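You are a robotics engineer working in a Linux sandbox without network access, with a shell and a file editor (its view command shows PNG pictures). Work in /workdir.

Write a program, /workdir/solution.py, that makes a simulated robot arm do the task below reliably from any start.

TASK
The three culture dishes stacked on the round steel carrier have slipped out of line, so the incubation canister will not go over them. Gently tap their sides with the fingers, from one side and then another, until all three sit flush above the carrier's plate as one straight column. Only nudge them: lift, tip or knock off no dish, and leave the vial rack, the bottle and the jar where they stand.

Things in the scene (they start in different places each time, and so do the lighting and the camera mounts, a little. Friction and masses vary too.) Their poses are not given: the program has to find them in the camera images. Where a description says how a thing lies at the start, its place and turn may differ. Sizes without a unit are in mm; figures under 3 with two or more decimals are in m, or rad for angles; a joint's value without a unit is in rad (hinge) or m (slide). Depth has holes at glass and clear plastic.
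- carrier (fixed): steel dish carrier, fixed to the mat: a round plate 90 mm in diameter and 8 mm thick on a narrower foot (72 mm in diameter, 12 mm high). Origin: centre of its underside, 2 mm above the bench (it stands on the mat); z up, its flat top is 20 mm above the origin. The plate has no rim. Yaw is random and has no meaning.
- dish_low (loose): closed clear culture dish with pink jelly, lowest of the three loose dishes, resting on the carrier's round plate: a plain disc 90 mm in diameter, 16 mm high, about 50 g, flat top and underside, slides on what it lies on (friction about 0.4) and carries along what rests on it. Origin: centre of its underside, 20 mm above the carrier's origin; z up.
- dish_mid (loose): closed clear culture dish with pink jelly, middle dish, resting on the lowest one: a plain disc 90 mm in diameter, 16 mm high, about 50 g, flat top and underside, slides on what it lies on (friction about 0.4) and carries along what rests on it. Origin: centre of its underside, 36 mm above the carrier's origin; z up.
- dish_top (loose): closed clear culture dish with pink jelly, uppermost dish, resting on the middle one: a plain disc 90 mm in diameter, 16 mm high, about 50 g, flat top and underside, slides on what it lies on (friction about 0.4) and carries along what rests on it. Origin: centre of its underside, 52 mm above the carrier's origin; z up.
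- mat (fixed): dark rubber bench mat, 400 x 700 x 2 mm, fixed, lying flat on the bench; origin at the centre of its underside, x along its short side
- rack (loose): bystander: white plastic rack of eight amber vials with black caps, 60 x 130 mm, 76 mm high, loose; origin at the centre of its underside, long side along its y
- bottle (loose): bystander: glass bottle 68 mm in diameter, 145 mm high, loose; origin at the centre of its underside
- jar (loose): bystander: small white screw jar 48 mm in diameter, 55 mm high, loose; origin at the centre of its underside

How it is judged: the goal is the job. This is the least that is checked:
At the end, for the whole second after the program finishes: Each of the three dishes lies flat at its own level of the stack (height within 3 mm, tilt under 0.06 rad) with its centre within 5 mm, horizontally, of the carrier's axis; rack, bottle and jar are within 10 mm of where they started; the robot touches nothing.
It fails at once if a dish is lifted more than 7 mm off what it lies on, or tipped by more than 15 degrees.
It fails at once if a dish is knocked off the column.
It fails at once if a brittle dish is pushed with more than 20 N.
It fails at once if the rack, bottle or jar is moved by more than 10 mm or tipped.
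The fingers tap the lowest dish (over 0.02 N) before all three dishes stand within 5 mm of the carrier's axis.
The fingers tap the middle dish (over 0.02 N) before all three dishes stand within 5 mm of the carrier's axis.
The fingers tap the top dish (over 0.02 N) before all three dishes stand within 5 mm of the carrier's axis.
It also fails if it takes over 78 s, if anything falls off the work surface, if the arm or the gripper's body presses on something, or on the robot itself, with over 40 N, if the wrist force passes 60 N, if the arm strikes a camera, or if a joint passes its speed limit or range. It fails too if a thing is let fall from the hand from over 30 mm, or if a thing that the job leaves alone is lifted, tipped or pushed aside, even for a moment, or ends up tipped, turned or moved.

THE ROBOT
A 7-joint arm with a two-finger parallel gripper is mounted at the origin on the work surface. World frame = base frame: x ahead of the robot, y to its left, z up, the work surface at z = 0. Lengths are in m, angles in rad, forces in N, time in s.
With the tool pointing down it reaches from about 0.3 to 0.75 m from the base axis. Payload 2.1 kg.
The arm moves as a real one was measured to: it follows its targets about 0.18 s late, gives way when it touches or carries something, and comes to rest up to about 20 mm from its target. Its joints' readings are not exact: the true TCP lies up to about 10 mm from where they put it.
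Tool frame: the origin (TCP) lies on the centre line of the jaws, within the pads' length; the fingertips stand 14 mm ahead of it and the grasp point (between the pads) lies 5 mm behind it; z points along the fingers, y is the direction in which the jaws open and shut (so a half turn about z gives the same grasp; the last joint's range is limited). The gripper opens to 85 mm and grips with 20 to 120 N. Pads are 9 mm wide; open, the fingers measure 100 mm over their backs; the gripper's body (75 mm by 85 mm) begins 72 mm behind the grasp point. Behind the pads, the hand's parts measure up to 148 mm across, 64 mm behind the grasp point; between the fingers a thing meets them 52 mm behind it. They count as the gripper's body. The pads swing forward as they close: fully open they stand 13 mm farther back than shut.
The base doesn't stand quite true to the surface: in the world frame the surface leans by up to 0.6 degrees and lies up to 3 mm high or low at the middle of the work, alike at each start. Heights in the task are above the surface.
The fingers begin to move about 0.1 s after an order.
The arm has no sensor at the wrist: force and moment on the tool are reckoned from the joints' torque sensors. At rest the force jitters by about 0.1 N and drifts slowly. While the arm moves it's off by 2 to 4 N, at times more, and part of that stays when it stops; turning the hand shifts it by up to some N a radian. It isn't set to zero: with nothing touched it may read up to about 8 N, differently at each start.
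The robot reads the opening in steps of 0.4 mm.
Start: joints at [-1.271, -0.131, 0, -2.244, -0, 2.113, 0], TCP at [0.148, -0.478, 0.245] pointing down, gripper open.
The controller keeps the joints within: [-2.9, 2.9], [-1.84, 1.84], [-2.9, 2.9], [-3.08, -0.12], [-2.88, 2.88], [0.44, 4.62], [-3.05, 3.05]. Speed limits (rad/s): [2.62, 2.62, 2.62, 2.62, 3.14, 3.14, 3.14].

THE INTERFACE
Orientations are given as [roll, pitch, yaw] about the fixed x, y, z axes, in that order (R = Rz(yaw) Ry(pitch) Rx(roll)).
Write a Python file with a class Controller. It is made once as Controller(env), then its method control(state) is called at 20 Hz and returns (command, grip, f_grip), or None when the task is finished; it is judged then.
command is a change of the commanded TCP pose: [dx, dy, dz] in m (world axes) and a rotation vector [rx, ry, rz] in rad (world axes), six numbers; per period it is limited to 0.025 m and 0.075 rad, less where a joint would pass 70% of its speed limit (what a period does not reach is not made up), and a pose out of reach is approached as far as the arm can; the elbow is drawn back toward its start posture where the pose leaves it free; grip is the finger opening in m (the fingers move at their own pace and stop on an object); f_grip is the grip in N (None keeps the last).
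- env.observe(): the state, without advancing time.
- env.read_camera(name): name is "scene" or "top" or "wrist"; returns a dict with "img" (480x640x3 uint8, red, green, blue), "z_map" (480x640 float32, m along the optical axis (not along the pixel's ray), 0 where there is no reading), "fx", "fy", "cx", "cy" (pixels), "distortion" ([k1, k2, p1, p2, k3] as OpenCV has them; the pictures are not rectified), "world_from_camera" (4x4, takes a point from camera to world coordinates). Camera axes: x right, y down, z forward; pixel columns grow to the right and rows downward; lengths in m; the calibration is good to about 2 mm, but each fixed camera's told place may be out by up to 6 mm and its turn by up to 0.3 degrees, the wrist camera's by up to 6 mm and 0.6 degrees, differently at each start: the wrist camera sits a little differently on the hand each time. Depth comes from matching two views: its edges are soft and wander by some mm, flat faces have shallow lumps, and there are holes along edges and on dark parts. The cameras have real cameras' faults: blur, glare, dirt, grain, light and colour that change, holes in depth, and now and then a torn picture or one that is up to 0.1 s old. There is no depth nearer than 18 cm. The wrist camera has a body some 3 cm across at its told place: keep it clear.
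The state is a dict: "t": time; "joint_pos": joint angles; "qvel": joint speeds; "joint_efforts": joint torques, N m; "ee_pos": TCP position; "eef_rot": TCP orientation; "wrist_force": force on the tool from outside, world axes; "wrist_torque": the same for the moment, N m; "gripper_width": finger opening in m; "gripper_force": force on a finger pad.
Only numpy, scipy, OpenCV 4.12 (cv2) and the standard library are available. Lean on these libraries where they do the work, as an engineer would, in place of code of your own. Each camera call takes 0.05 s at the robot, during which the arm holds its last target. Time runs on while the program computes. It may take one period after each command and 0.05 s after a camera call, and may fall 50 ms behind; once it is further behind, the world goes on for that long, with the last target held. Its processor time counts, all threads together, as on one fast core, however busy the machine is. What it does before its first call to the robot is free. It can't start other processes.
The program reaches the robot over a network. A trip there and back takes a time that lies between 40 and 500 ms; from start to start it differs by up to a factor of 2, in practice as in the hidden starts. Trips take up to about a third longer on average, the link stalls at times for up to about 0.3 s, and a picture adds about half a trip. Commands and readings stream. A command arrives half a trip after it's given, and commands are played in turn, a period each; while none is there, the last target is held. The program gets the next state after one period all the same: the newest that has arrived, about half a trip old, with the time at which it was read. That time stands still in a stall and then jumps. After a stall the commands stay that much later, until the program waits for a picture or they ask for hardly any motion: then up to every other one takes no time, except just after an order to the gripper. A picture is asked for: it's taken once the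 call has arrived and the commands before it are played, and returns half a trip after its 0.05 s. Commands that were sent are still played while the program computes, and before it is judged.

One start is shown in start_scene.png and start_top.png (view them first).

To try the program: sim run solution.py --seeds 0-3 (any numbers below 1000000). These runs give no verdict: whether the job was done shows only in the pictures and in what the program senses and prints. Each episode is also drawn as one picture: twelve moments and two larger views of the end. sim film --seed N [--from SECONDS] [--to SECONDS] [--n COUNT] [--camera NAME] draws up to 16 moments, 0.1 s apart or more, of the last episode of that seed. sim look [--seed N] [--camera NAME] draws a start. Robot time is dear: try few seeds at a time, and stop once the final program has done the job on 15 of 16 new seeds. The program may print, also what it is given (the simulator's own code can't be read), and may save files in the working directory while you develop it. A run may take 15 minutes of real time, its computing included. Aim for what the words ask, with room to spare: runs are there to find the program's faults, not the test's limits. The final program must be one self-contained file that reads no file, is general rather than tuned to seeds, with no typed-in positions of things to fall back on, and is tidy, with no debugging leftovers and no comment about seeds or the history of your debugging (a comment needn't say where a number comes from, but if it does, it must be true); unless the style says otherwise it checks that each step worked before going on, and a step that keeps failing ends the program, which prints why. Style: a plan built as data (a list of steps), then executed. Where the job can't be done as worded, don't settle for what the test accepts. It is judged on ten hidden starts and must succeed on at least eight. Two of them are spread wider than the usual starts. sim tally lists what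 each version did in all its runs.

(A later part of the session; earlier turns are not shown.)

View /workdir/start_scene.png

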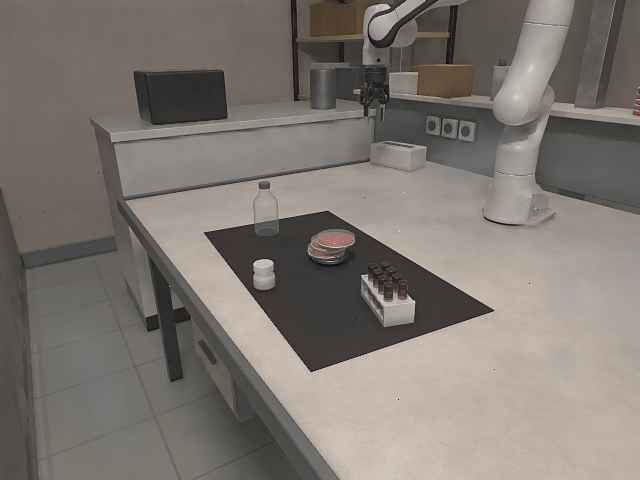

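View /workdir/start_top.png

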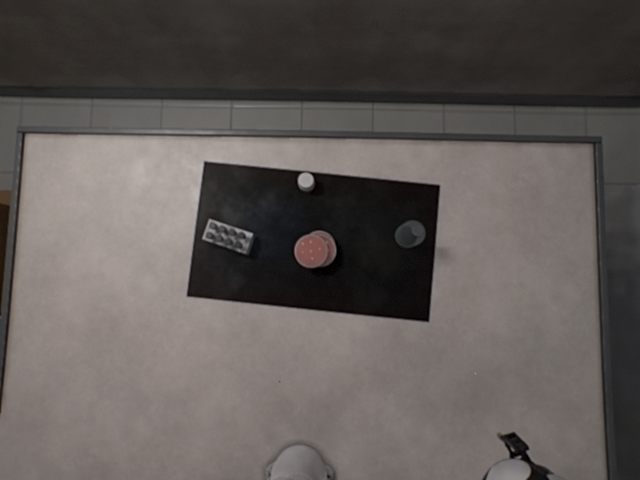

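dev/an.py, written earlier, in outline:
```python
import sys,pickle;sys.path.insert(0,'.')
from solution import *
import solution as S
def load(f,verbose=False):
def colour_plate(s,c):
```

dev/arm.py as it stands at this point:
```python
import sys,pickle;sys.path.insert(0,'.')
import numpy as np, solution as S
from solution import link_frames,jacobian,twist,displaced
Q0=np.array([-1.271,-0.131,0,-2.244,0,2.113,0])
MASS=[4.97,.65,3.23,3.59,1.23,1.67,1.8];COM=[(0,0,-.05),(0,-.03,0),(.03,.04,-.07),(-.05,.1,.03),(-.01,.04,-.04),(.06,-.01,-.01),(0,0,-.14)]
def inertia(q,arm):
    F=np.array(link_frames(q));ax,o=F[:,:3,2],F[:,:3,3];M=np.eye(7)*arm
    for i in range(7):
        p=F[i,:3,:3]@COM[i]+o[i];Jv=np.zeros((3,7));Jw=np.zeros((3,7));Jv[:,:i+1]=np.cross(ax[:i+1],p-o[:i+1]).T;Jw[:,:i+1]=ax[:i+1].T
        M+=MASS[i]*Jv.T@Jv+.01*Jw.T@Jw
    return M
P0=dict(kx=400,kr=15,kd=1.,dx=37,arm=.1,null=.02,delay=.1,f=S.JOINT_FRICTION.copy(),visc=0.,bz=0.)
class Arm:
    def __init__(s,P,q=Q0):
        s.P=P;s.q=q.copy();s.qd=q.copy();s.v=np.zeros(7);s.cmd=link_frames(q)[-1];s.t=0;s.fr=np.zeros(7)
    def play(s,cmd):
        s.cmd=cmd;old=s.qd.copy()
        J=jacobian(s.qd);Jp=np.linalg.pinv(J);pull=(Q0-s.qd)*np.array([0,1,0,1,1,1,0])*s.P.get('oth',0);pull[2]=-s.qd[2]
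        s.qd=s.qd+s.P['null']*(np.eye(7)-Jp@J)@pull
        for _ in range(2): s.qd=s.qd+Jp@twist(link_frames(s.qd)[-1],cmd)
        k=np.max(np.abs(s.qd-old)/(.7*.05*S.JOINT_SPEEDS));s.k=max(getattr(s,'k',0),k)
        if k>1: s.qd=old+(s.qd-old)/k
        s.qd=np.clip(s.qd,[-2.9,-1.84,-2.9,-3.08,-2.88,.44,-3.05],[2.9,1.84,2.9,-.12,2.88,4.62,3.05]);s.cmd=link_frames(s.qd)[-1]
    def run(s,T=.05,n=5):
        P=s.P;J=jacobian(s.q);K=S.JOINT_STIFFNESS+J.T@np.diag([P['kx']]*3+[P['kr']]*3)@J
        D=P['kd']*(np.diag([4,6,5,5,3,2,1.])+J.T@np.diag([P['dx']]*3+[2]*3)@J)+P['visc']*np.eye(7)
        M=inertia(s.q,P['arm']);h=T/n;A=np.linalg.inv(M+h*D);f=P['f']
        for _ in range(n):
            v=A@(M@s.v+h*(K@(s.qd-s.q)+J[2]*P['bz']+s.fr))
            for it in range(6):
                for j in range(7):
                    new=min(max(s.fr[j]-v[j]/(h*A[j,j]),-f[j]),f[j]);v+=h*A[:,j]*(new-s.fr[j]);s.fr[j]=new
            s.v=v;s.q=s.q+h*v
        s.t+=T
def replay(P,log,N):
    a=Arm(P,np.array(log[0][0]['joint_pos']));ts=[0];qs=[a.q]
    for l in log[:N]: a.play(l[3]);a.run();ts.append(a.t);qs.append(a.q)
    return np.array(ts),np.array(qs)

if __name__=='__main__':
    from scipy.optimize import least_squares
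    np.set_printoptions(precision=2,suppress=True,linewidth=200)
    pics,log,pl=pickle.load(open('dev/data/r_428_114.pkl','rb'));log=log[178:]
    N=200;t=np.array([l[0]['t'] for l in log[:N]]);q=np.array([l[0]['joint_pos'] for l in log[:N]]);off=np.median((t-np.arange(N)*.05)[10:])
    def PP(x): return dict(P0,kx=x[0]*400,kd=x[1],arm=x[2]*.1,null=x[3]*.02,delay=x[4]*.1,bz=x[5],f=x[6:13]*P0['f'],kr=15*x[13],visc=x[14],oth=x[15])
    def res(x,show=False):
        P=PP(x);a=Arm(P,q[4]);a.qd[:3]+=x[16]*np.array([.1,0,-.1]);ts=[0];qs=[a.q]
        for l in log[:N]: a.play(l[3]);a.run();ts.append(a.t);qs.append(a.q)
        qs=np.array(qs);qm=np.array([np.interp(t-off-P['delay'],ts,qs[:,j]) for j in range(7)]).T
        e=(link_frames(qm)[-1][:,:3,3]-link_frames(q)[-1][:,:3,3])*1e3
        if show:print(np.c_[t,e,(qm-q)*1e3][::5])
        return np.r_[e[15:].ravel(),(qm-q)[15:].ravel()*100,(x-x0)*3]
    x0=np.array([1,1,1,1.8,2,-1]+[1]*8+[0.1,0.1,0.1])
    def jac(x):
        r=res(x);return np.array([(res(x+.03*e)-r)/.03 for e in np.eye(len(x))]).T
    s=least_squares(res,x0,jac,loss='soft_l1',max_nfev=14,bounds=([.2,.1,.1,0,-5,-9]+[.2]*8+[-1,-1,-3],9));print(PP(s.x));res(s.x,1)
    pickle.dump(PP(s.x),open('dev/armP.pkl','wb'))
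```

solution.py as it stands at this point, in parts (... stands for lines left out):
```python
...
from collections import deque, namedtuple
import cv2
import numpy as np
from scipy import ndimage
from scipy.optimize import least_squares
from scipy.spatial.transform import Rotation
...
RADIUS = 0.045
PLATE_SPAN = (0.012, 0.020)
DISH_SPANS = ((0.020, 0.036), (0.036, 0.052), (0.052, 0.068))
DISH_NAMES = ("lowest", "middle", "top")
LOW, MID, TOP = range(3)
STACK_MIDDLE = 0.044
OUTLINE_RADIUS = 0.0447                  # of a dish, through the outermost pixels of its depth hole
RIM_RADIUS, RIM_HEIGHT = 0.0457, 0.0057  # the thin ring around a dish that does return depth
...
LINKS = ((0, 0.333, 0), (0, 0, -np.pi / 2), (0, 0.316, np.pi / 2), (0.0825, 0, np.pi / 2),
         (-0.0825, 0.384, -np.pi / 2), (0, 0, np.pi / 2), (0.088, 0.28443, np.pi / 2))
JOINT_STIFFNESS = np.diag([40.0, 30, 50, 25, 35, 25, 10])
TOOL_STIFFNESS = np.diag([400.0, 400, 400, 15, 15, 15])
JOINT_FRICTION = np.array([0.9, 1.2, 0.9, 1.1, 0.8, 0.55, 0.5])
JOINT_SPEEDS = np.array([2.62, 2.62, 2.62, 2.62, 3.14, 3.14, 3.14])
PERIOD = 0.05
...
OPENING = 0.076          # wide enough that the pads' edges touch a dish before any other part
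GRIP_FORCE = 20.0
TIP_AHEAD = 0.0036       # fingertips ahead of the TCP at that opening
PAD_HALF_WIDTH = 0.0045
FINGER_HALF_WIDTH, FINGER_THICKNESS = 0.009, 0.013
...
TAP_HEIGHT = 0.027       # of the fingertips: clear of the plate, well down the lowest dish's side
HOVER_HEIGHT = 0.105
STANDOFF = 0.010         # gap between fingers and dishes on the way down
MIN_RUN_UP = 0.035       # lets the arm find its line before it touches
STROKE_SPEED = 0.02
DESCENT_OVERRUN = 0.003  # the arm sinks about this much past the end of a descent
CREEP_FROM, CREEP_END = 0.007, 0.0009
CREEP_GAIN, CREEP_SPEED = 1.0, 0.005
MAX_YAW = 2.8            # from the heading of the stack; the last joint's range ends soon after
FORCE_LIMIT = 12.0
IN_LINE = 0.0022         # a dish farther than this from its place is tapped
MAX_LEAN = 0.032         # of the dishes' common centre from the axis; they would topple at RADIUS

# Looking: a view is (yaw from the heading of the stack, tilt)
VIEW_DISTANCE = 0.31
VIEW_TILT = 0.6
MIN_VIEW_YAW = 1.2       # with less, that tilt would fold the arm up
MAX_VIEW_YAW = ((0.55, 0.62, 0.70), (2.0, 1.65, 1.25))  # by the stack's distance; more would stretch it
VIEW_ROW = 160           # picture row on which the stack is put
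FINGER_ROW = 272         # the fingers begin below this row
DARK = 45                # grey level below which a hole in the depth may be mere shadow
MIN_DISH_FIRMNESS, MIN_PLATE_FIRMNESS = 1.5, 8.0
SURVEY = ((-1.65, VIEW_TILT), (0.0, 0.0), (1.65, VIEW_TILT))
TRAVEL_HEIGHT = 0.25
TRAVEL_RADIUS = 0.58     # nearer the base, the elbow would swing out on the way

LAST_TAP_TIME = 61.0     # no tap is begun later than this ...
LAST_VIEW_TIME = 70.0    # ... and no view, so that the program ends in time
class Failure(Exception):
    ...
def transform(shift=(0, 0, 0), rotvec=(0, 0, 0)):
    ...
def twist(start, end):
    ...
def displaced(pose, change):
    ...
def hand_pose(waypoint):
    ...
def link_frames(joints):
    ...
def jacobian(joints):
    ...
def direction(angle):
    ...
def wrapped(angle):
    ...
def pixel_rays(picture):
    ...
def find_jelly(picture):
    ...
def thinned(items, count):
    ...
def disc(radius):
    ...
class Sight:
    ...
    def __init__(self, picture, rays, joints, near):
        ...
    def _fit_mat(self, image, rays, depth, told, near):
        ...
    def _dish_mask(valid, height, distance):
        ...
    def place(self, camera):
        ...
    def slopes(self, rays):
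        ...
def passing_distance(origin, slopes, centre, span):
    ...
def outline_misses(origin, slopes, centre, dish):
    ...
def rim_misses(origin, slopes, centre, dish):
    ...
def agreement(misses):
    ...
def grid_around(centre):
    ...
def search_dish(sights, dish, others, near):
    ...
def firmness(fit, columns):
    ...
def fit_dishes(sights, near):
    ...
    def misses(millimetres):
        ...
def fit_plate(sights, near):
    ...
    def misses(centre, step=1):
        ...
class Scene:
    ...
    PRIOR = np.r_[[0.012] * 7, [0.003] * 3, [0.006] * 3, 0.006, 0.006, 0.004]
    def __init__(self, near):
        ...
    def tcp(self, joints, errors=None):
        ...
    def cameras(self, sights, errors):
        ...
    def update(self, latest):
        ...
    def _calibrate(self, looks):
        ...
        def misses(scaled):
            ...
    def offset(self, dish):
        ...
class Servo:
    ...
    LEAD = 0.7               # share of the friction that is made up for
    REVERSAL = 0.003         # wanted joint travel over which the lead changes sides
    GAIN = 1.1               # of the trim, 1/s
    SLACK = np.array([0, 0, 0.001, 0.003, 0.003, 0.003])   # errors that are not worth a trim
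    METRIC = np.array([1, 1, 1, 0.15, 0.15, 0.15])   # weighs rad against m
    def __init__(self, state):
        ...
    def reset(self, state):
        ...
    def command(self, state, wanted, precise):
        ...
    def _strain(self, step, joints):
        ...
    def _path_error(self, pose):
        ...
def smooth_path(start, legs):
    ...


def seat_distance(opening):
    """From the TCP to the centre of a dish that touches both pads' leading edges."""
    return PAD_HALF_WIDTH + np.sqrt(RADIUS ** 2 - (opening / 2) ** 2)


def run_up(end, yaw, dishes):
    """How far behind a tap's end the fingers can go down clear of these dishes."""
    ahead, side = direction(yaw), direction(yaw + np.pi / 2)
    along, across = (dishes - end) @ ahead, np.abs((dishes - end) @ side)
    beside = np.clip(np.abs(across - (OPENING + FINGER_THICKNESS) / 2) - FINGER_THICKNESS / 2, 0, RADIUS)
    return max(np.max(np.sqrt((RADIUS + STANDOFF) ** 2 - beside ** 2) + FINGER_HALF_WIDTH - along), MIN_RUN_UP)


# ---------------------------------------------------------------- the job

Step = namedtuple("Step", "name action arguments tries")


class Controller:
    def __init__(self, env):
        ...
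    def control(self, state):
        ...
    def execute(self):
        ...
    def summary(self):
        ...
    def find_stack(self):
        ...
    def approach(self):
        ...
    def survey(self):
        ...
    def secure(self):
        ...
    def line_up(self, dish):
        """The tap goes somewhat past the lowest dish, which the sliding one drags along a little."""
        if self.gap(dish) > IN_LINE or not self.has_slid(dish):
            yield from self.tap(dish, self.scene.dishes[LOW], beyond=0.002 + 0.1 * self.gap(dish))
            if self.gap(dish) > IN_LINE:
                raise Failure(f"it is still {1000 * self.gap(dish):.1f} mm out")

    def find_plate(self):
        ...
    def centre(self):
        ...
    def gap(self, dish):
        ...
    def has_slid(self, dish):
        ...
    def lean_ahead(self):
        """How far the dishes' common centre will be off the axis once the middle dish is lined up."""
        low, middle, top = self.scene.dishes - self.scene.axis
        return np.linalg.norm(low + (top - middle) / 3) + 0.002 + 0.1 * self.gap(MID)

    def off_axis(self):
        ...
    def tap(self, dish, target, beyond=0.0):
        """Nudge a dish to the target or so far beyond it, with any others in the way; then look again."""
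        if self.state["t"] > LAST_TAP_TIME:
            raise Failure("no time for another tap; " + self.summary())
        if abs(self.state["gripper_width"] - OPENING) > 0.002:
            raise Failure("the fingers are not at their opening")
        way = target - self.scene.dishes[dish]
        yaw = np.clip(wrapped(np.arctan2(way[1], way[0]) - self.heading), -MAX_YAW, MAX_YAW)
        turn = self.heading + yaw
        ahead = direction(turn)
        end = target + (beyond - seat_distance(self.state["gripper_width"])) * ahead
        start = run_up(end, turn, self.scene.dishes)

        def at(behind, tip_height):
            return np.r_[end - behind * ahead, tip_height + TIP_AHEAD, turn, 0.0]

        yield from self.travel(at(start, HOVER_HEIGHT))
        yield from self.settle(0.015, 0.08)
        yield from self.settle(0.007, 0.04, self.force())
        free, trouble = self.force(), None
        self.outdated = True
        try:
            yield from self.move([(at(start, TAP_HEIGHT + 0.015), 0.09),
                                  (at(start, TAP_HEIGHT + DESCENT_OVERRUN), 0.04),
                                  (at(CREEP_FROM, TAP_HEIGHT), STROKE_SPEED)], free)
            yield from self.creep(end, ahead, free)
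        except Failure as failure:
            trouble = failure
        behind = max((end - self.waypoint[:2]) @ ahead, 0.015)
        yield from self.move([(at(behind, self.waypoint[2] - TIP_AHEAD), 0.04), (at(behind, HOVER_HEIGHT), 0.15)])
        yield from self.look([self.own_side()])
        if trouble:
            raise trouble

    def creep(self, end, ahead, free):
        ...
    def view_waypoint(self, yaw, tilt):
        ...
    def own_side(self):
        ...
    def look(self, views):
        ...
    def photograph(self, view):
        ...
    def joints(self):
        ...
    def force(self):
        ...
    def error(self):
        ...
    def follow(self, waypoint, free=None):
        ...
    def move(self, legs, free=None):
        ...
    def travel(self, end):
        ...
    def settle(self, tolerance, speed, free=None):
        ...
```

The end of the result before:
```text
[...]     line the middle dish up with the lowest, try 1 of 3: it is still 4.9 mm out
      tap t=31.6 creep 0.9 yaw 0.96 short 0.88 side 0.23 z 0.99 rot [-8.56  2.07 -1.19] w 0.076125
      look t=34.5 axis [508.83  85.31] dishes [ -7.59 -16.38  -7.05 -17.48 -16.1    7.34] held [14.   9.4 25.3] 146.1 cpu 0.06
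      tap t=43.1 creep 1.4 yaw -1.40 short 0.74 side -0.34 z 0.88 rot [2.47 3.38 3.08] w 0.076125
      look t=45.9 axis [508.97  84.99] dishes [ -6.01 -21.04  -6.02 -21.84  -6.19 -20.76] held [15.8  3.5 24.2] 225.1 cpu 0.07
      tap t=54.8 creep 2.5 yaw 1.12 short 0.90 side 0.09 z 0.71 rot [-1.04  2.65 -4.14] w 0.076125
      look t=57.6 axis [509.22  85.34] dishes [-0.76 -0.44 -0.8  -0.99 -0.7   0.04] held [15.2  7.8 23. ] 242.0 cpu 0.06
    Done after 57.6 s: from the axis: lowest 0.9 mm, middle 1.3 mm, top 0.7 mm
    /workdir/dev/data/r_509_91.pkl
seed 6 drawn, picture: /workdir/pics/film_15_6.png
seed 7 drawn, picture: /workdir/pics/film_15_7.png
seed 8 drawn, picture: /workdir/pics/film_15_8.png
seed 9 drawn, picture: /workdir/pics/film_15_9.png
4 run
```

```bash
cd /workdir; python3 - <<'E'
s=open('solution.py').read()
def rep(a,b):
    global s
    assert s.count(a)==1,(s.count(a),a); s=s.replace(a,b)
a=s.index('def run_up(');b=s.index('# ---------------------------------------------------------------- the job')
s=s[:a]+'''def run_up(end, ahead, yaw, dishes):
    """How far behind a tap's end the fingers can go down clear of the dishes."""
    lengths = np.arange(MIN_RUN_UP, 0.15, 0.001)
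    to_dishes = dishes - (end - lengths[:, None, None] * ahead)
    along = np.abs(to_dishes @ direction(yaw)) - FINGER_HALF_WIDTH
    across = np.abs(to_dishes @ direction(yaw + np.pi / 2)) - (OPENING + FINGER_THICKNESS) / 2
    gaps = np.hypot(along.clip(0), (np.abs(across) - FINGER_THICKNESS / 2).clip(0)).min(axis=1) - RADIUS
    return lengths[gaps < STANDOFF].max(initial=MIN_RUN_UP)


def overshoot(gap):
    """A sliding dish drags the one below along a little, so a tap must go this much past that one."""
    return 0.002 + 0.1 * gap


'''+s[b:]
rep('''        yaw = np.clip(wrapped(np.arctan2(way[1], way[0]) - self.heading), -MAX_YAW, MAX_YAW)
        turn = self.heading + yaw
        ahead = direction(turn)
        end = target + (beyond - seat_distance(self.state["gripper_width"])) * ahead
        start = run_up(end, turn, self.scene.dishes)
''','''        bearing = np.arctan2(way[1], way[0])
        ahead = direction(bearing)
        yaw = self.heading + np.clip(wrapped(bearing - self.heading), -MAX_YAW, MAX_YAW)
        end = target + beyond * ahead - seat_distance(self.state["gripper_width"]) * direction(yaw)
        start = run_up(end, ahead, yaw, self.scene.dishes)
''')
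rep("tip_height + TIP_AHEAD, turn, 0.0]","tip_height + TIP_AHEAD, yaw, 0.0]")
rep('''        """The tap goes somewhat past the lowest dish, which the sliding one drags along a little."""
''','''        """Tap an upper dish until it stands over the lowest."""
''')
rep("beyond=0.002 + 0.1 * self.gap(dish))","beyond=overshoot(self.gap(dish)))")
rep("+ 0.002 + 0.1 * self.gap(MID)","+ overshoot(self.gap(MID))")
open('solution.py','w').write(s)
E
python3 dev/mk.py; sim run dev/dbg.py --seeds 9; sed 's/^MAX_LEAN = 0.032/MAX_LEAN = 0.0165/; s/^MIN_DISH_FIRMNESS, MIN_PLATE_FIRMNESS = 1.5/MIN_DISH_FIRMNESS, MIN_PLATE_FIRMNESS = 5.0/' dev/dbg.py > dev/dbg2.py; sim run dev/dbg2.py --seeds 7; sim film --seed 9 --from 15 --to 22 --n 12 --camera wrist
```

```text
seed 9: ran (49.33 s, 0.92 s of it while the program computed)
  peaks (forces smoothed over 0.04 s; joint_speed as a share of its limit): {'wrist_N': 2.15, 'joint_speed': 0.62}
  printed:
      look t=10.2 axis [508.4   84.11] dishes [ -3.93 -16.68  13.48 -11.7   -8.14   4.38] held [42.9 66.9 79.7] 59.7 cpu 0.34
       err [ -0.     0.46  -2.21  -2.    16.92  -9.9  -14.25  -2.37  -0.82   2.31  -6.42  -0.72  -2.97  -1.99  -2.41  -9.43]
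      tap t=21.0 creep 2.0 yaw -2.80 short 0.49 side -0.39 z 0.33 rot [-3.52  0.27 -9.33] w 0.076125
      look t=24.1 axis [508.55  83.46] dishes [ -9.18 -18.7   -8.14 -19.38 -37.34 -10.5 ] held [10.8 13.1 24.8] 153.9 cpu 0.08
      tap t=31.9 creep 1.4 yaw -0.46 short 0.87 side -0.30 z 1.33 rot [2.07 1.41 4.17] w 0.076125
      look t=35.1 axis [508.71  84.51] dishes [ -4.79 -19.92  -3.82 -20.46  -5.01 -19.77] held [13.6  6.8 27.3] 223.6 cpu 0.07
      tap t=44.0 creep 1.6 yaw 1.16 short 0.76 side 0.94 z -0.48 rot [-2.29  1.87 -4.91] w 0.076125
      look t=46.9 axis [508.94  85.05] dishes [ 0.12 -0.45  0.87 -0.18 -0.08  0.65] held [17.8  6.7 22.4] 252.7 cpu 0.07
    Done after 46.9 s: from the axis: lowest 0.5 mm, middle 0.9 mm, top 0.7 mm
    /workdir/dev/data/r_509_91.pkl
seed 9 drawn, picture: /workdir/pics/film_16_9.png
1 run
seed 7: ran (45.97 s, 0.93 s of it while the program computed)
  peaks (forces smoothed over 0.04 s; joint_speed as a share of its limit): {'wrist_N': 2.92, 'joint_speed': 0.62}
  printed:
      look t=9.4 axis [537.57  -2.42] dishes [ -5.05  14.03 -19.83   0.84   5.31 -14.73] held [30.7 66.4 93.9] 37.6 cpu 0.35
       err [  0.     2.65   2.15   2.25  17.14 -10.39  -9.03   1.71   0.43   2.37   6.59  -0.2   -2.79  -2.14  -1.31  -7.76]
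      tap t=16.6 creep 1.5 yaw 0.76 short 0.85 side 0.56 z 0.90 rot [ 3.29  0.84 -4.61] w 0.076125
      look t=19.7 axis [537.64  -2.92] dishes [-1.15 16.38 -2.   17.24 29.27 13.86] held [11.  10.7 21.2] 93.6 cpu 0.07
      tap t=29.0 creep 1.9 yaw 2.80 short 0.86 side 0.09 z 0.13 rot [3.4  2.93 1.12] w 0.076125
      look t=32.1 axis [537.2   -3.21] dishes [-7.51 17.07 -8.33 17.99 -6.93 16.46] held [14.4  6.5 24.1] 153.7 cpu 0.09
      tap t=41.0 creep 2.5 yaw -1.13 short 0.93 side 0.06 z 0.87 rot [4.08 3.14 0.61] w 0.076125
      look t=43.6 axis [537.14  -2.83] dishes [ 0.02  1.29  0.11  0.81  1.55 -0.95] held [15.7  7.3 26.3] 176.7 cpu 0.09
    Done after 43.6 s: from the axis: lowest 1.3 mm, middle 0.8 mm, top 1.8 mm
    /workdir/dev/data/r_536_-15.pkl
seed 7 drawn, picture: /workdir/pics/film_17_7.png
1 run
picture: /workdir/pics/part_0_9.png
```

View /workdir/pics/part_0_9.png

```bash
cd /workdir; sed 's/^MAX_LEAN = 0.032/MAX_LEAN = 0.0195/; s/^MIN_DISH_FIRMNESS, MIN_PLATE_FIRMNESS = 1.5/MIN_DISH_FIRMNESS, MIN_PLATE_FIRMNESS = 6.6/' dev/dbg.py > dev/dbg2.py; sim run dev/dbg2.py --seeds 3
cat > dev/an2.py <<'E'
import sys;sys.path.insert(0,'dev')
from an import *
sc,hist,log,pics=load('dev/data/r_428_114.pkl')
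for L in sc.looks[1:]:
    two=L[0].rel.copy();c,h=fit_dishes([L[0]],sc.axis);print(((c-c[2]-two)*1e3).ravel(),'u',(L[0].origin[:2]-sc.axis)*5)
E
OMP_NUM_THREADS=1 python3 dev/an2.py
```

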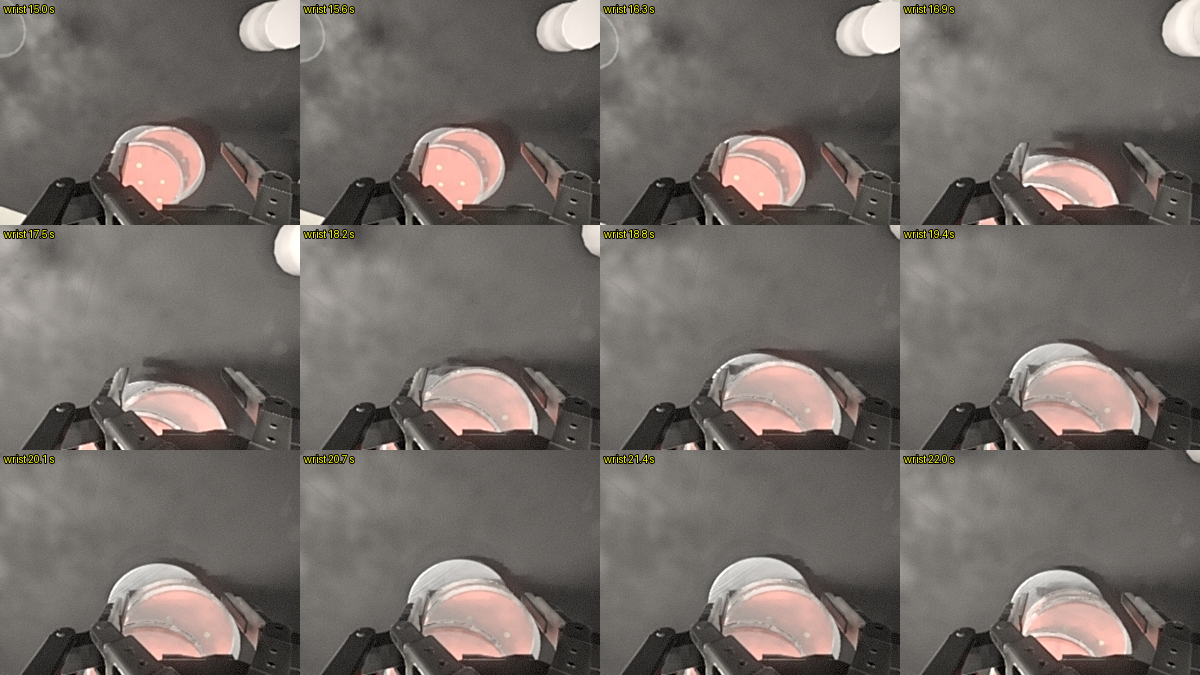

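```text
seed 3: ran (57.33 s, 1.02 s of it while the program computed)
  peaks (forces smoothed over 0.04 s; joint_speed as a share of its limit): {'wrist_N': 2.17, 'joint_speed': 0.62}
  printed:
      look t=9.0 axis [464.84  -8.1 ] dishes [-13.15  -9.72  15.82  -5.47   8.22  10.94] held [74.1 43.1 72.7] 28.4 cpu 0.36
       err [  0.    -1.55  -3.46  -2.43  16.35  -9.38 -12.97  -0.96   0.38   2.9    2.7    4.87  -1.56  -0.78  -0.74  -8.97]
      tap t=17.1 creep 2.5 yaw 0.63 short 0.97 side 0.24 z -0.73 rot [-0.23  2.26 -3.56] w 0.076125
      look t=20.3 axis [465.11  -7.69] dishes [-0.8  -0.54 28.03  3.62 20.34 19.89] held [23.6  9.8 17.9] 44.2 cpu 0.08
      tap t=31.4 creep 2.1 yaw -2.80 short 0.81 side -0.01 z 0.01 rot [-1.14  2.87  3.33] w 0.076125
      look t=34.4 axis [464.72  -8.78] dishes [ -6.63  -1.5   -5.73  -1.49 -24.48   5.4 ] held [ 8.8 10.9 28.2] 110.0 cpu 0.09
      tap t=41.3 creep 1.5 yaw -0.37 short 0.88 side -0.37 z 1.05 rot [2.51 1.58 3.66] w 0.076125
      look t=44.8 axis [464.97  -7.3 ] dishes [-3.81 -2.47 -2.72 -2.62 -4.02 -2.38] held [15.9  7.5 29.9] 128.9 cpu 0.08
      tap t=52.4 creep 2.3 yaw 0.57 short 0.89 side -0.51 z 1.42 rot [-2.02  0.84  0.55] w 0.076125
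      look t=55.2 axis [464.97  -7.04] dishes [-1.43 -0.58 -0.15 -0.48 -1.01 -0.35] held [16.   7.2 26.1] 148.8 cpu 0.08
    Done after 55.2 s: from the axis: lowest 1.5 mm, middle 0.5 mm, top 1.1 mm
    /workdir/dev/data/r_473_1.pkl
seed 3 drawn, picture: /workdir/pics/film_18_3.png
1 run
[-0.06  0.2  -0.06 -0.01  0.    0.  ] u [ 0.63 -0.74]
[ 0.14 -0.24  0.09 -0.33  0.    0.  ] u [-0.31  1.03]
[-0.   -0.02  0.01 -0.02  0.    0.  ] u [-0.14 -1.01]
[-0.02  0.01 -0.07  0.01  0.    0.  ] u [0.26 0.97]
[-0.01 -0.02  0.   -0.02  0.    0.  ] u [-0.13 -1.  ]
```

```bash
cd /workdir; sed 's/^MIN_DISH_FIRMNESS, MIN_PLATE_FIRMNESS = 1.5/MIN_DISH_FIRMNESS, MIN_PLATE_FIRMNESS = 13/; s/^IN_LINE = 0.0022/IN_LINE = 0.0008/' dev/dbg.py > dev/dbg2.py; sim run dev/dbg2.py --seeds 4; sed -n '1,75p;345,700p' solution.py; awk 'length>110' solution.py
```

```text
seed 4: ran (74.01 s, 2.4 s of it while the program computed)
  peaks (forces smoothed over 0.04 s; joint_speed as a share of its limit): {'wrist_N': 3.23, 'joint_speed': 0.62}
  printed:
      look t=9.6 axis [601.84  43.38] dishes [ 12.07   8.31  -9.03 -13.34  10.54 -17.14] held [49.  67.9 78.3] 21.4 cpu 0.33
       err [-0.   11.63  1.73  9.71 14.08 -9.76 -9.99 -0.81  1.83 -1.32  3.15  3.6  -1.22 -1.6  -1.27 -3.61]
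      tap t=18.5 creep 2.6 yaw 0.75 short 0.97 side 0.62 z 0.67 rot [ 5.89  0.52 -4.33] w 0.076125
      look t=21.4 axis [602.46  43.33] dishes [15.2  10.46 14.94 10.58 35.57 12.41] held [13.2  9.3 27.6] 96.8 cpu 0.07
      look t=23.2 axis [601.06  41.98] dishes [15.35 10.4  14.96 10.45 35.83 12.47] held [13.  40.1 59.1] 172.1 cpu 0.11
      look t=26.5 axis [600.27  43.21] dishes [15.13 10.72 14.81 10.59 35.62 12.54] held [27.5 57.5 85.6] 210.9 cpu 0.17
      tap t=35.4 creep 2.1 yaw -2.80 short 0.70 side 0.05 z 0.18 rot [ 3.63  3.93 -3.35] w 0.076125
      look t=39.2 axis [600.11  43.13] dishes [10.31  9.51 10.72  9.5   9.99  9.54] held [17.6  4.4 26.1] 219.3 cpu 0.07
      look t=41.4 axis [599.66  42.92] dishes [10.69  9.72 10.98  9.73 10.37  9.76] held [18.4  3.7 84. ] 250.8 cpu 0.12
      look t=44.8 axis [599.26  43.17] dishes [10.68  9.59 10.75  9.57 10.46  9.6 ] held [ 33.5  12.7 111.3] 335.4 cpu 0.18
    line the top dish up with the lowest, try 1 of 3: cannot see enough of the middle dish
      look t=45.6 axis [600.39  43.17] dishes [10.54  9.47 10.51  9.39 10.47  9.42] held [14.3  7.4 25.6] 281.7 cpu 0.07
      look t=47.4 axis [600.13  42.93] dishes [10.53  9.53 10.5   9.45 10.46  9.48] held [14.3  7.4 85. ] 364.7 cpu 0.12
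      look t=50.9 axis [599.97  43.34] dishes [10.64  9.67 10.79  9.73 10.45  9.56] held [ 36.    9.4 116.4] 386.3 cpu 0.17
    line the top dish up with the lowest, try 2 of 3: cannot see enough of the middle dish
      look t=51.6 axis [600.19  43.36] dishes [10.98  9.81 10.79  9.66 10.62  9.65] held [18.8  7.6 26.3] 238.9 cpu 0.07
      look t=53.3 axis [599.61  43.34] dishes [10.88  9.81 10.69  9.66 10.52  9.65] held [18.8  7.6 83.7] 272.1 cpu 0.11
      look t=56.7 axis [599.72  43.64] dishes [10.67  9.56 10.6   9.46 10.45  9.44] held [ 37.8  15.9 113. ] 349.7 cpu 0.16
      tap t=65.8 creep 1.9 yaw -2.46 short 0.90 side 0.03 z 1.05 rot [-2.44 -1.71 -2.04] w 0.076125
      look t=69.4 axis [599.67  43.29] dishes [ 0.36 -0.16  0.09 -0.24 -0.21 -0.39] held [13.5  6.9 24.1] 397.4 cpu 0.08
      look t=71.6 axis [599.42  43.07] dishes [ 0.53 -0.08  0.27 -0.16 -0.04 -0.3 ] held [13.5  6.9 78.9] 396.4 cpu 0.11
    centre the column over the plate, try 1 of 4: no time for another view
    centre the column over the plate, try 2 of 4: no time for another view
    centre the column over the plate, try 3 of 4: no time for another view
    centre the column over the plate, try 4 of 4: no time for another view
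    Stopped: could not centre the column over the plate.
    /workdir/dev/data/r_607_31.pkl
seed 4 drawn, picture: /workdir/pics/film_19_4.png
1 run
"""Tap three stacked culture dishes into one column above their carrier's plate.

The two open fingers, pointing down, form a V that is tall enough to meet all three dishes.  A tap
slides that V in from the side on which a dish sticks out, and stops it where it would just touch a
column standing at the wanted place.  First the middle dish and then the top dish are tapped into
line with the lowest, then the whole column is tapped onto the carrier's axis.  The wrist camera
measures the stack after every tap; its pictures also calibrate the joints and the camera's mount.

Lengths are in m and angles in rad.  Heights are above the mat.
"""
from collections import deque, namedtuple

import cv2
import numpy as np
from scipy import ndimage
from scipy.optimize import least_squares
from scipy.spatial.transform import Rotation

# The stack
RADIUS = 0.045
PLATE_SPAN = (0.012, 0.020)
DISH_SPANS = ((0.020, 0.036), (0.036, 0.052), (0.052, 0.068))
DISH_NAMES = ("lowest", "middle", "top")
LOW, MID, TOP = range(3)
STACK_MIDDLE = 0.044
OUTLINE_RADIUS = 0.0447                  # of a dish, through the outermost pixels of its depth hole
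RIM_RADIUS, RIM_HEIGHT = 0.0457, 0.0057  # the thin ring around a dish that does return depth

# The arm: modified Denavit-Hartenberg rows (a, d, alpha), and how it yields and sticks
LINKS = ((0, 0.333, 0), (0, 0, -np.pi / 2), (0, 0.316, np.pi / 2), (0.0825, 0, np.pi / 2),
         (-0.0825, 0.384, -np.pi / 2), (0, 0, np.pi / 2), (0.088, 0.28443, np.pi / 2))
JOINT_STIFFNESS = np.diag([40.0, 30, 50, 25, 35, 25, 10])
TOOL_STIFFNESS = np.diag([400.0, 400, 400, 15, 15, 15])
JOINT_FRICTION = np.array([0.9, 1.2, 0.9, 1.1, 0.8, 0.55, 0.5])
JOINT_SPEEDS = np.array([2.62, 2.62, 2.62, 2.62, 3.14, 3.14, 3.14])
PERIOD = 0.05

# The fingers
OPENING = 0.076          # wide enough that the pads' edges touch a dish before any other part
GRIP_FORCE = 20.0
TIP_AHEAD = 0.0036       # fingertips ahead of the TCP at that opening
PAD_HALF_WIDTH = 0.0045
FINGER_HALF_WIDTH, FINGER_THICKNESS = 0.009, 0.013

# Tapping
TAP_HEIGHT = 0.027       # of the fingertips: clear of the plate, well down the lowest dish's side
HOVER_HEIGHT = 0.105
STANDOFF = 0.010         # gap between fingers and dishes on the way down
MIN_RUN_UP = 0.035       # lets the arm find its line before it touches
STROKE_SPEED = 0.02
DESCENT_OVERRUN = 0.003  # the arm sinks about this much past the end of a descent
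CREEP_FROM, CREEP_END = 0.007, 0.0009
CREEP_GAIN, CREEP_SPEED = 1.0, 0.005
MAX_YAW = 2.8            # from the heading of the stack; the last joint's range ends soon after
FORCE_LIMIT = 12.0
IN_LINE = 0.0022         # a dish farther than this from its place is tapped
MAX_LEAN = 0.032         # of the dishes' common centre from the axis; they would topple at RADIUS

# Looking: a view is (yaw from the heading of the stack, tilt)
VIEW_DISTANCE = 0.31
VIEW_TILT = 0.6
MIN_VIEW_YAW = 1.2       # with less, that tilt would fold the arm up
MAX_VIEW_YAW = ((0.55, 0.62, 0.70), (2.0, 1.65, 1.25))  # by the stack's distance; more would stretch it
VIEW_ROW = 160           # picture row on which the stack is put
FINGER_ROW = 272         # the fingers begin below this row
DARK = 45                # grey level below which a hole in the depth may be mere shadow
MIN_DISH_FIRMNESS, MIN_PLATE_FIRMNESS = 1.5, 8.0
SURVEY = ((-1.65, VIEW_TILT), (0.0, 0.0), (1.65, VIEW_TILT))
TRAVEL_HEIGHT = 0.25
TRAVEL_RADIUS = 0.58     # nearer the base, the elbow would swing out on the way

LAST_TAP_TIME = 61.0     # no tap is begun later than this ...
LAST_VIEW_TIME = 70.0    # ... and no view, so that the program ends in time


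    guess = grid[np.argmax(agreement(misses(grid, step=5)))]
    fit = least_squares(lambda millimetres: misses(millimetres / 1000) * 1000, guess * 1000,
                        loss="soft_l1", f_scale=1.5)
    return fit.x / 1000, firmness(fit, slice(0, 2))


class Scene:
    """The arm's calibration and the places of dishes and plate, in a frame that lies on the mat."""

    # Expected size of the errors: joints' zero points, camera's shift and turn, base's lean and height
    PRIOR = np.r_[[0.012] * 7, [0.003] * 3, [0.006] * 3, 0.006, 0.006, 0.004]

    def __init__(self, near):
        self.errors = np.zeros(len(self.PRIOR))
        self.looks = []                    # one list of sights for each time the dishes lay still
        self.dishes = np.tile(near, (3, 1))
        self.axis = np.array(near)         # of the carrier; the dishes stand in until the plate is seen
        self.plate_seen = False

    def tcp(self, joints, errors=None):
        """Where the TCP truly is at these joint readings."""
        errors = self.errors if errors is None else errors
        base = transform((0, 0, errors[15]), (errors[13], errors[14], 0))
        return base @ link_frames(joints + errors[:7])[-1]

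    def cameras(self, sights, errors):
        tcps = self.tcp(np.array([sight.joints for sight in sights]), errors)
        return tcps @ np.array([sight.mount for sight in sights]) @ transform(errors[7:10], errors[10:13])

    def update(self, latest):
        """Fit everything to a new look and the earlier ones; name the dishes that are seen too poorly."""
        looks = self.looks + [latest]
        for _ in range(1 if self.looks else 2):
            for sight, camera in zip(latest, self.cameras(latest, self.errors)):
                sight.place(camera)
            centres, held = fit_dishes(latest, self.dishes.mean(axis=0))
            self.dishes = centres - centres[TOP] + self._calibrate(looks)
        plate, plate_held = fit_plate(sum(looks, []), self.dishes.mean(axis=0))
        self.plate_seen = plate_held >= MIN_PLATE_FIRMNESS
        self.axis = plate if self.plate_seen else self.dishes.mean(axis=0)
        return [name for name, value in zip(DISH_NAMES, held) if value < MIN_DISH_FIRMNESS]

    def _calibrate(self, looks):
        """Make all sights agree on the mat and, within a look, on the top dish; return its last place."""
        sights = sum(looks, [])
        look_of = np.repeat(np.arange(len(looks)), [len(look) for look in looks])
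        same_look = look_of[:, None] == look_of
        average = same_look / same_look.sum(axis=1, keepdims=True)
        anchors = np.array([np.r_[sight.anchor, 1] for sight in sights])
        ups = np.array([np.r_[sight.up, 0] for sight in sights])

        def misses(scaled):
            cameras = self.cameras(sights, scaled * self.PRIOR)
            seen, up = np.einsum("nij,nj->ni", cameras, anchors), np.einsum("nij,nj->ni", cameras, ups)
            return np.r_[(seen - average @ seen)[:, :2].ravel() / 0.0003, (seen[:, 2] - STACK_MIDDLE) / 0.0005,
                         up[:, :2].ravel() / 0.001, scaled]

        self.errors = self.PRIOR * least_squares(misses, self.errors / self.PRIOR, loss="soft_l1",
                                                 f_scale=3.0, ftol=1e-4).x
        cameras = self.cameras(sights, self.errors)
        tops = average @ np.einsum("nij,nj->ni", cameras, anchors)[:, :2]
        for sight, camera, top in zip(sights, cameras, tops):
            sight.place(camera)
            sight.origin = np.r_[top, STACK_MIDDLE] - sight.rotation @ sight.anchor
        return tops[-1]

    def offset(self, dish):
        return float(np.linalg.norm(self.dishes[dish] - self.axis))


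# ---------------------------------------------------------------- moving

class Servo:
    """Turns wanted poses into commands under which the soft, sticking arm does arrive there.

    The command leads each joint by most of what its friction takes, in the direction in which the
    joint last had to move.  Where precision counts, the error that remains is summed into a trim.
    """

    LEAD = 0.7               # share of the friction that is made up for
    REVERSAL = 0.003         # wanted joint travel over which the lead changes sides
    GAIN = 1.1               # of the trim, 1/s
    SLACK = np.array([0, 0, 0.001, 0.003, 0.003, 0.003])   # errors that are not worth a trim
    METRIC = np.array([1, 1, 1, 0.15, 0.15, 0.15])   # weighs rad against m

    def __init__(self, state):
        self.trail = deque(maxlen=14)      # recent wanted poses; the lagging arm is somewhere among them
        self.reset(state)

    def reset(self, state):
        """Take the resting arm's pose for the commanded one."""
        self.sent = link_frames(np.array(state["joint_pos"]))[-1]
        self.trail.append(self.sent)
        self.sense, self.trim = np.zeros(7), np.zeros(6)
        self.time = state["t"]

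    def command(self, state, wanted, precise):
        joints = np.array(state["joint_pos"])
        pose, jac = link_frames(joints)[-1], jacobian(joints)
        inverse = np.linalg.pinv(jac)
        travel = twist(self.trail[-1], wanted)
        self.trail.append(wanted)
        elapsed, self.time = min(state["t"] - self.time, 2 * PERIOD), state["t"]

        if precise:
            error = self._path_error(pose)
            correction = self.GAIN * elapsed * (error - np.clip(error, -self.SLACK, self.SLACK))
            self.trim = np.clip(self.trim + correction, -0.012 / self.METRIC, 0.012 / self.METRIC)
        else:
            self.trim *= 0.97
        self.sense = np.clip(self.sense + inverse @ travel / self.REVERSAL, -1, 1)
        stiffness = (JOINT_STIFFNESS + jac.T @ TOOL_STIFFNESS @ jac) @ inverse
        lead = np.linalg.lstsq(stiffness, self.LEAD * JOINT_FRICTION * self.sense, rcond=None)[0]

        step = twist(self.sent, displaced(wanted, lead + self.trim))
        step /= max(1, self._strain(step, joints))
        self.sent = displaced(self.sent, step)
        return step

    def _strain(self, step, joints):
        """A step's size as a share of what the robot takes whole; it would drop any excess."""
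        for _ in range(3):
            joints = joints + np.linalg.pinv(jacobian(joints)) @ twist(link_frames(joints)[-1], self.sent)
        joint_step = np.linalg.pinv(jacobian(joints)) @ step
        return max(np.linalg.norm(step[:3]) / 0.024, np.linalg.norm(step[3:]) / 0.072,
                   np.max(np.abs(joint_step) / (0.6 * JOINT_SPEEDS * PERIOD)))

    def _path_error(self, pose):
        """From the pose to the nearest point of the trail, so that mere lag does not count."""
        errors = np.array([twist(pose, wanted) for wanted in self.trail]) * self.METRIC
        starts, runs = errors[:-1], np.diff(errors, axis=0)
        shares = np.clip(-(starts * runs).sum(1) / ((runs * runs).sum(1) + 1e-14), 0, 1)
        nearest = starts + runs * shares[:, None]
        return np.clip(nearest[np.argmin(np.linalg.norm(nearest, axis=1))], -0.004, 0.004) / self.METRIC


def smooth_path(start, legs):
    """One waypoint per period along legs of (waypoint, speed), with ends and corners rounded."""
    rounding = 7
    points = [np.tile(start, (rounding // 2 + 1, 1))]
    for end, speed in legs:
        change = end - points[-1][-1]
        duration = max(np.linalg.norm(change[:3]) / speed, np.linalg.norm(change[3:]) / 1.35)
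        points.append(np.linspace(points[-1][-1], end, int(duration / PERIOD) + 2)[1:])
    points.append(np.tile(points[-1][-1], (rounding // 2, 1)))
    return ndimage.uniform_filter1d(np.vstack(points), rounding, axis=0, mode="nearest")[1:]


def seat_distance(opening):
    """From the TCP to the centre of a dish that touches both pads' leading edges."""
    return PAD_HALF_WIDTH + np.sqrt(RADIUS ** 2 - (opening / 2) ** 2)


def run_up(end, ahead, yaw, dishes):
    """How far behind a tap's end the fingers can go down clear of the dishes."""
    lengths = np.arange(MIN_RUN_UP, 0.15, 0.001)
    to_dishes = dishes - (end - lengths[:, None, None] * ahead)
    along = np.abs(to_dishes @ direction(yaw)) - FINGER_HALF_WIDTH
    across = np.abs(to_dishes @ direction(yaw + np.pi / 2)) - (OPENING + FINGER_THICKNESS) / 2
    gaps = np.hypot(along.clip(0), (np.abs(across) - FINGER_THICKNESS / 2).clip(0)).min(axis=1) - RADIUS
    return lengths[gaps < STANDOFF].max(initial=MIN_RUN_UP)


def overshoot(gap):
    """A sliding dish drags the one below along a little, so a tap must go this much past that one."""
    return 0.002 + 0.1 * gap


# ---------------------------------------------------------------- the job

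Step = namedtuple("Step", "name action arguments tries")


class Controller:
    def __init__(self, env):
        self.env = env
        self.state = self.servo = self.scene = self.waypoint = None
        self.heading = 0.0
        self.rays = self.mount = self.aim = None
        self.at_start = None               # the dishes' first places
        self.outdated = False              # whether they may have moved since the last good look
        self.plan = [
            Step("find the stack", self.find_stack, (), 3),
            Step("move above the stack", self.approach, (), 1),
            Step("measure the stack", self.survey, (), 2),
            Step("bring in a stack that leans far out", self.secure, (), 2),
            Step("line the middle dish up with the lowest", self.line_up, (MID,), 3),
            Step("line the top dish up with the lowest", self.line_up, (TOP,), 3),
            Step("find the plate", self.find_plate, (), 2),
            Step("centre the column over the plate", self.centre, (), 4),
        ]
        self.commands = self.execute()

    def control(self, state):
        self.state = state
        command = next(self.commands, None)
        return None if command is None else (command, OPENING, GRIP_FORCE)

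    def execute(self):
        self.servo = Servo(self.state)
        self.waypoint = np.r_[self.state["ee_pos"], self.state["eef_rot"][2], 0.0]
        for step in self.plan:
            for attempt in range(1, step.tries + 1):
                try:
                    if self.outdated:
                        yield from self.look([self.own_side()])
                    yield from step.action(*step.arguments)
                    break
                except Failure as failure:
                    print(f"{step.name}, try {attempt} of {step.tries}: {failure}")
            else:
                print(f"Stopped: could not {step.name}.")
                return
        print(f"Done after {self.state['t']:.1f} s: {self.summary()}")

    def summary(self):
        offsets = (f"{name} {1000 * self.scene.offset(k):.1f} mm" for k, name in enumerate(DISH_NAMES))
        return "from the axis: " + ", ".join(offsets)

    # Steps

    def find_stack(self):
        yield np.zeros(6)
        self.scene = Scene(find_jelly(self.env.read_camera("top")))
        self.heading = np.arctan2(self.scene.axis[1], self.scene.axis[0])
        picture = self.env.read_camera("wrist")
        self.rays = pixel_rays(picture)
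        self.mount = np.linalg.inv(self.scene.tcp(self.joints())) @ picture["world_from_camera"]
        self.aim = self.rays[VIEW_ROW, self.rays.shape[1] // 2]

    def approach(self):
        view = self.view_waypoint(*SURVEY[0])
        bearings = np.linspace(np.arctan2(self.waypoint[1], self.waypoint[0]), self.heading, 7)[1:-1]
        yaws = np.linspace(self.waypoint[3], view[3], 7)[1:-1]
        arc = [np.r_[TRAVEL_RADIUS * direction(bearing), TRAVEL_HEIGHT, yaw, 0.0]
               for bearing, yaw in zip(bearings, yaws)]
        yield from self.move([(waypoint, 0.4) for waypoint in arc] + [(view, 0.3)])
        yield from self.settle(0.02, 0.05)

    def survey(self):
        yield from self.look(SURVEY)
        self.at_start = self.scene.dishes.copy()

    def secure(self):
        """Lining up the middle dish carries the top one along, which must not overbalance the stack."""
        if self.lean_ahead() > MAX_LEAN:
            yield from self.tap(LOW, self.scene.axis)
            if self.lean_ahead() > MAX_LEAN:
                raise Failure("it still leans too far; " + self.summary())

    def line_up(self, dish):
        """Tap an upper dish until it stands over the lowest."""
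        if self.gap(dish) > IN_LINE or not self.has_slid(dish):
            yield from self.tap(dish, self.scene.dishes[LOW], beyond=overshoot(self.gap(dish)))
            if self.gap(dish) > IN_LINE:
                raise Failure(f"it is still {1000 * self.gap(dish):.1f} mm out")

    def find_plate(self):
        if not self.scene.plate_seen:
            yield from self.look([(-np.copysign(np.pi / 2, self.own_side()[0]), VIEW_TILT)])
            if not self.scene.plate_seen:
                raise Failure("too little of its edge shows")

    def centre(self):
        """The lowest dish that is off the axis is tapped, and carries those above it."""
        if self.off_axis():
            yield from self.tap(self.off_axis()[0], self.scene.axis)
            if self.off_axis():
                raise Failure("not yet in line; " + self.summary())

    # The state of the stack

    def gap(self, dish):
        return np.linalg.norm(self.scene.dishes[dish] - self.scene.dishes[LOW])

    def has_slid(self, dish):
        """Whether a dish has moved on the one below it, as it only does when the fingers tap it."""
        moved = self.scene.dishes - self.at_start
        return np.linalg.norm(moved[dish] - moved[dish - 1]) > IN_LINE

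    def lean_ahead(self):
        """How far the dishes' common centre will be off the axis once the middle dish is lined up."""
        low, middle, top = self.scene.dishes - self.scene.axis
        return np.linalg.norm(low + (top - middle) / 3) + overshoot(self.gap(MID))

    def off_axis(self):
        return [dish for dish in (LOW, MID, TOP) if self.scene.offset(dish) > IN_LINE]

    # Tapping

    def tap(self, dish, target, beyond=0.0):
        """Nudge a dish to the target or so far beyond it, with any others in the way; then look again."""
        if self.state["t"] > LAST_TAP_TIME:
            raise Failure("no time for another tap; " + self.summary())
        if abs(self.state["gripper_width"] - OPENING) > 0.002:
            raise Failure("the fingers are not at their opening")
        way = target - self.scene.dishes[dish]
        bearing = np.arctan2(way[1], way[0])
        ahead = direction(bearing)
        yaw = self.heading + np.clip(wrapped(bearing - self.heading), -MAX_YAW, MAX_YAW)
        end = target + beyond * ahead - seat_distance(self.state["gripper_width"]) * direction(yaw)
        start = run_up(end, ahead, yaw, self.scene.dishes)

        def at(behind, tip_height):
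            return np.r_[end - behind * ahead, tip_height + TIP_AHEAD, yaw, 0.0]

        yield from self.travel(at(start, HOVER_HEIGHT))
        yield from self.settle(0.015, 0.08)
        yield from self.settle(0.007, 0.04, self.force())
        free, trouble = self.force(), None
        self.outdated = True
        try:
            yield from self.move([(at(start, TAP_HEIGHT + 0.015), 0.09),
                                  (at(start, TAP_HEIGHT + DESCENT_OVERRUN), 0.04),
                                  (at(CREEP_FROM, TAP_HEIGHT), STROKE_SPEED)], free)
            yield from self.creep(end, ahead, free)
        except Failure as failure:
            trouble = failure
        behind = max((end - self.waypoint[:2]) @ ahead, 0.015)
        yield from self.move([(at(behind, self.waypoint[2] - TIP_AHEAD), 0.04), (at(behind, HOVER_HEIGHT), 0.15)])
        yield from self.look([self.own_side()])
        if trouble:
            raise trouble

    def creep(self, end, ahead, free):
        """Cover the last of the way ever more slowly, going by where the fingers are seen to be."""
        for _ in range(int(2.5 / PERIOD)):
            left = (end - self.scene.tcp(self.joints())[:2, 3]) @ ahead
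            if left < CREEP_END:
                return
            waypoint = self.waypoint.copy()
            waypoint[:2] += ahead * PERIOD * min(CREEP_GAIN * left, CREEP_SPEED)
            yield self.follow(waypoint, free)

    # Looking

    def view_waypoint(self, yaw, tilt):
        if tilt:
            most = np.interp(np.linalg.norm(self.scene.dishes.mean(axis=0)), *MAX_VIEW_YAW)
            yaw = np.copysign(np.clip(abs(yaw), MIN_VIEW_YAW, most), yaw)
        orientation = (self.heading + yaw, tilt)
        camera = hand_pose(np.r_[0, 0, 0, orientation]) @ self.mount
        stack = camera[:3, 3] + camera[:3, :3] @ self.aim * VIEW_DISTANCE
        return np.r_[np.r_[self.scene.dishes.mean(axis=0), STACK_MIDDLE] - stack, orientation]

    def own_side(self):
        """The slanting view from the side the hand is on."""
        return self.waypoint[3] - self.heading, VIEW_TILT

    def look(self, views):
        """Measure the stack from these views, and from further ones while a dish stays hidden."""
        yaw = np.copysign(MIN_VIEW_YAW, views[-1][0])
        spare = [[(yaw, 0.0)], [(-yaw, VIEW_TILT)]]
        sights = []
        for group in [views] + spare:
            for view in group:
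            return np.r_[(seen - average @ seen)[:, :2].ravel() / 0.0003, (seen[:, 2] - STACK_MIDDLE) / 0.0005,
        yield from self.move([(at(behind, self.waypoint[2] - TIP_AHEAD), 0.04), (at(behind, HOVER_HEIGHT), 0.15)])
            upright = [self.waypoint + (end - self.waypoint) * share for share in (0.7 / turn, 1 - 0.7 / turn)]
```

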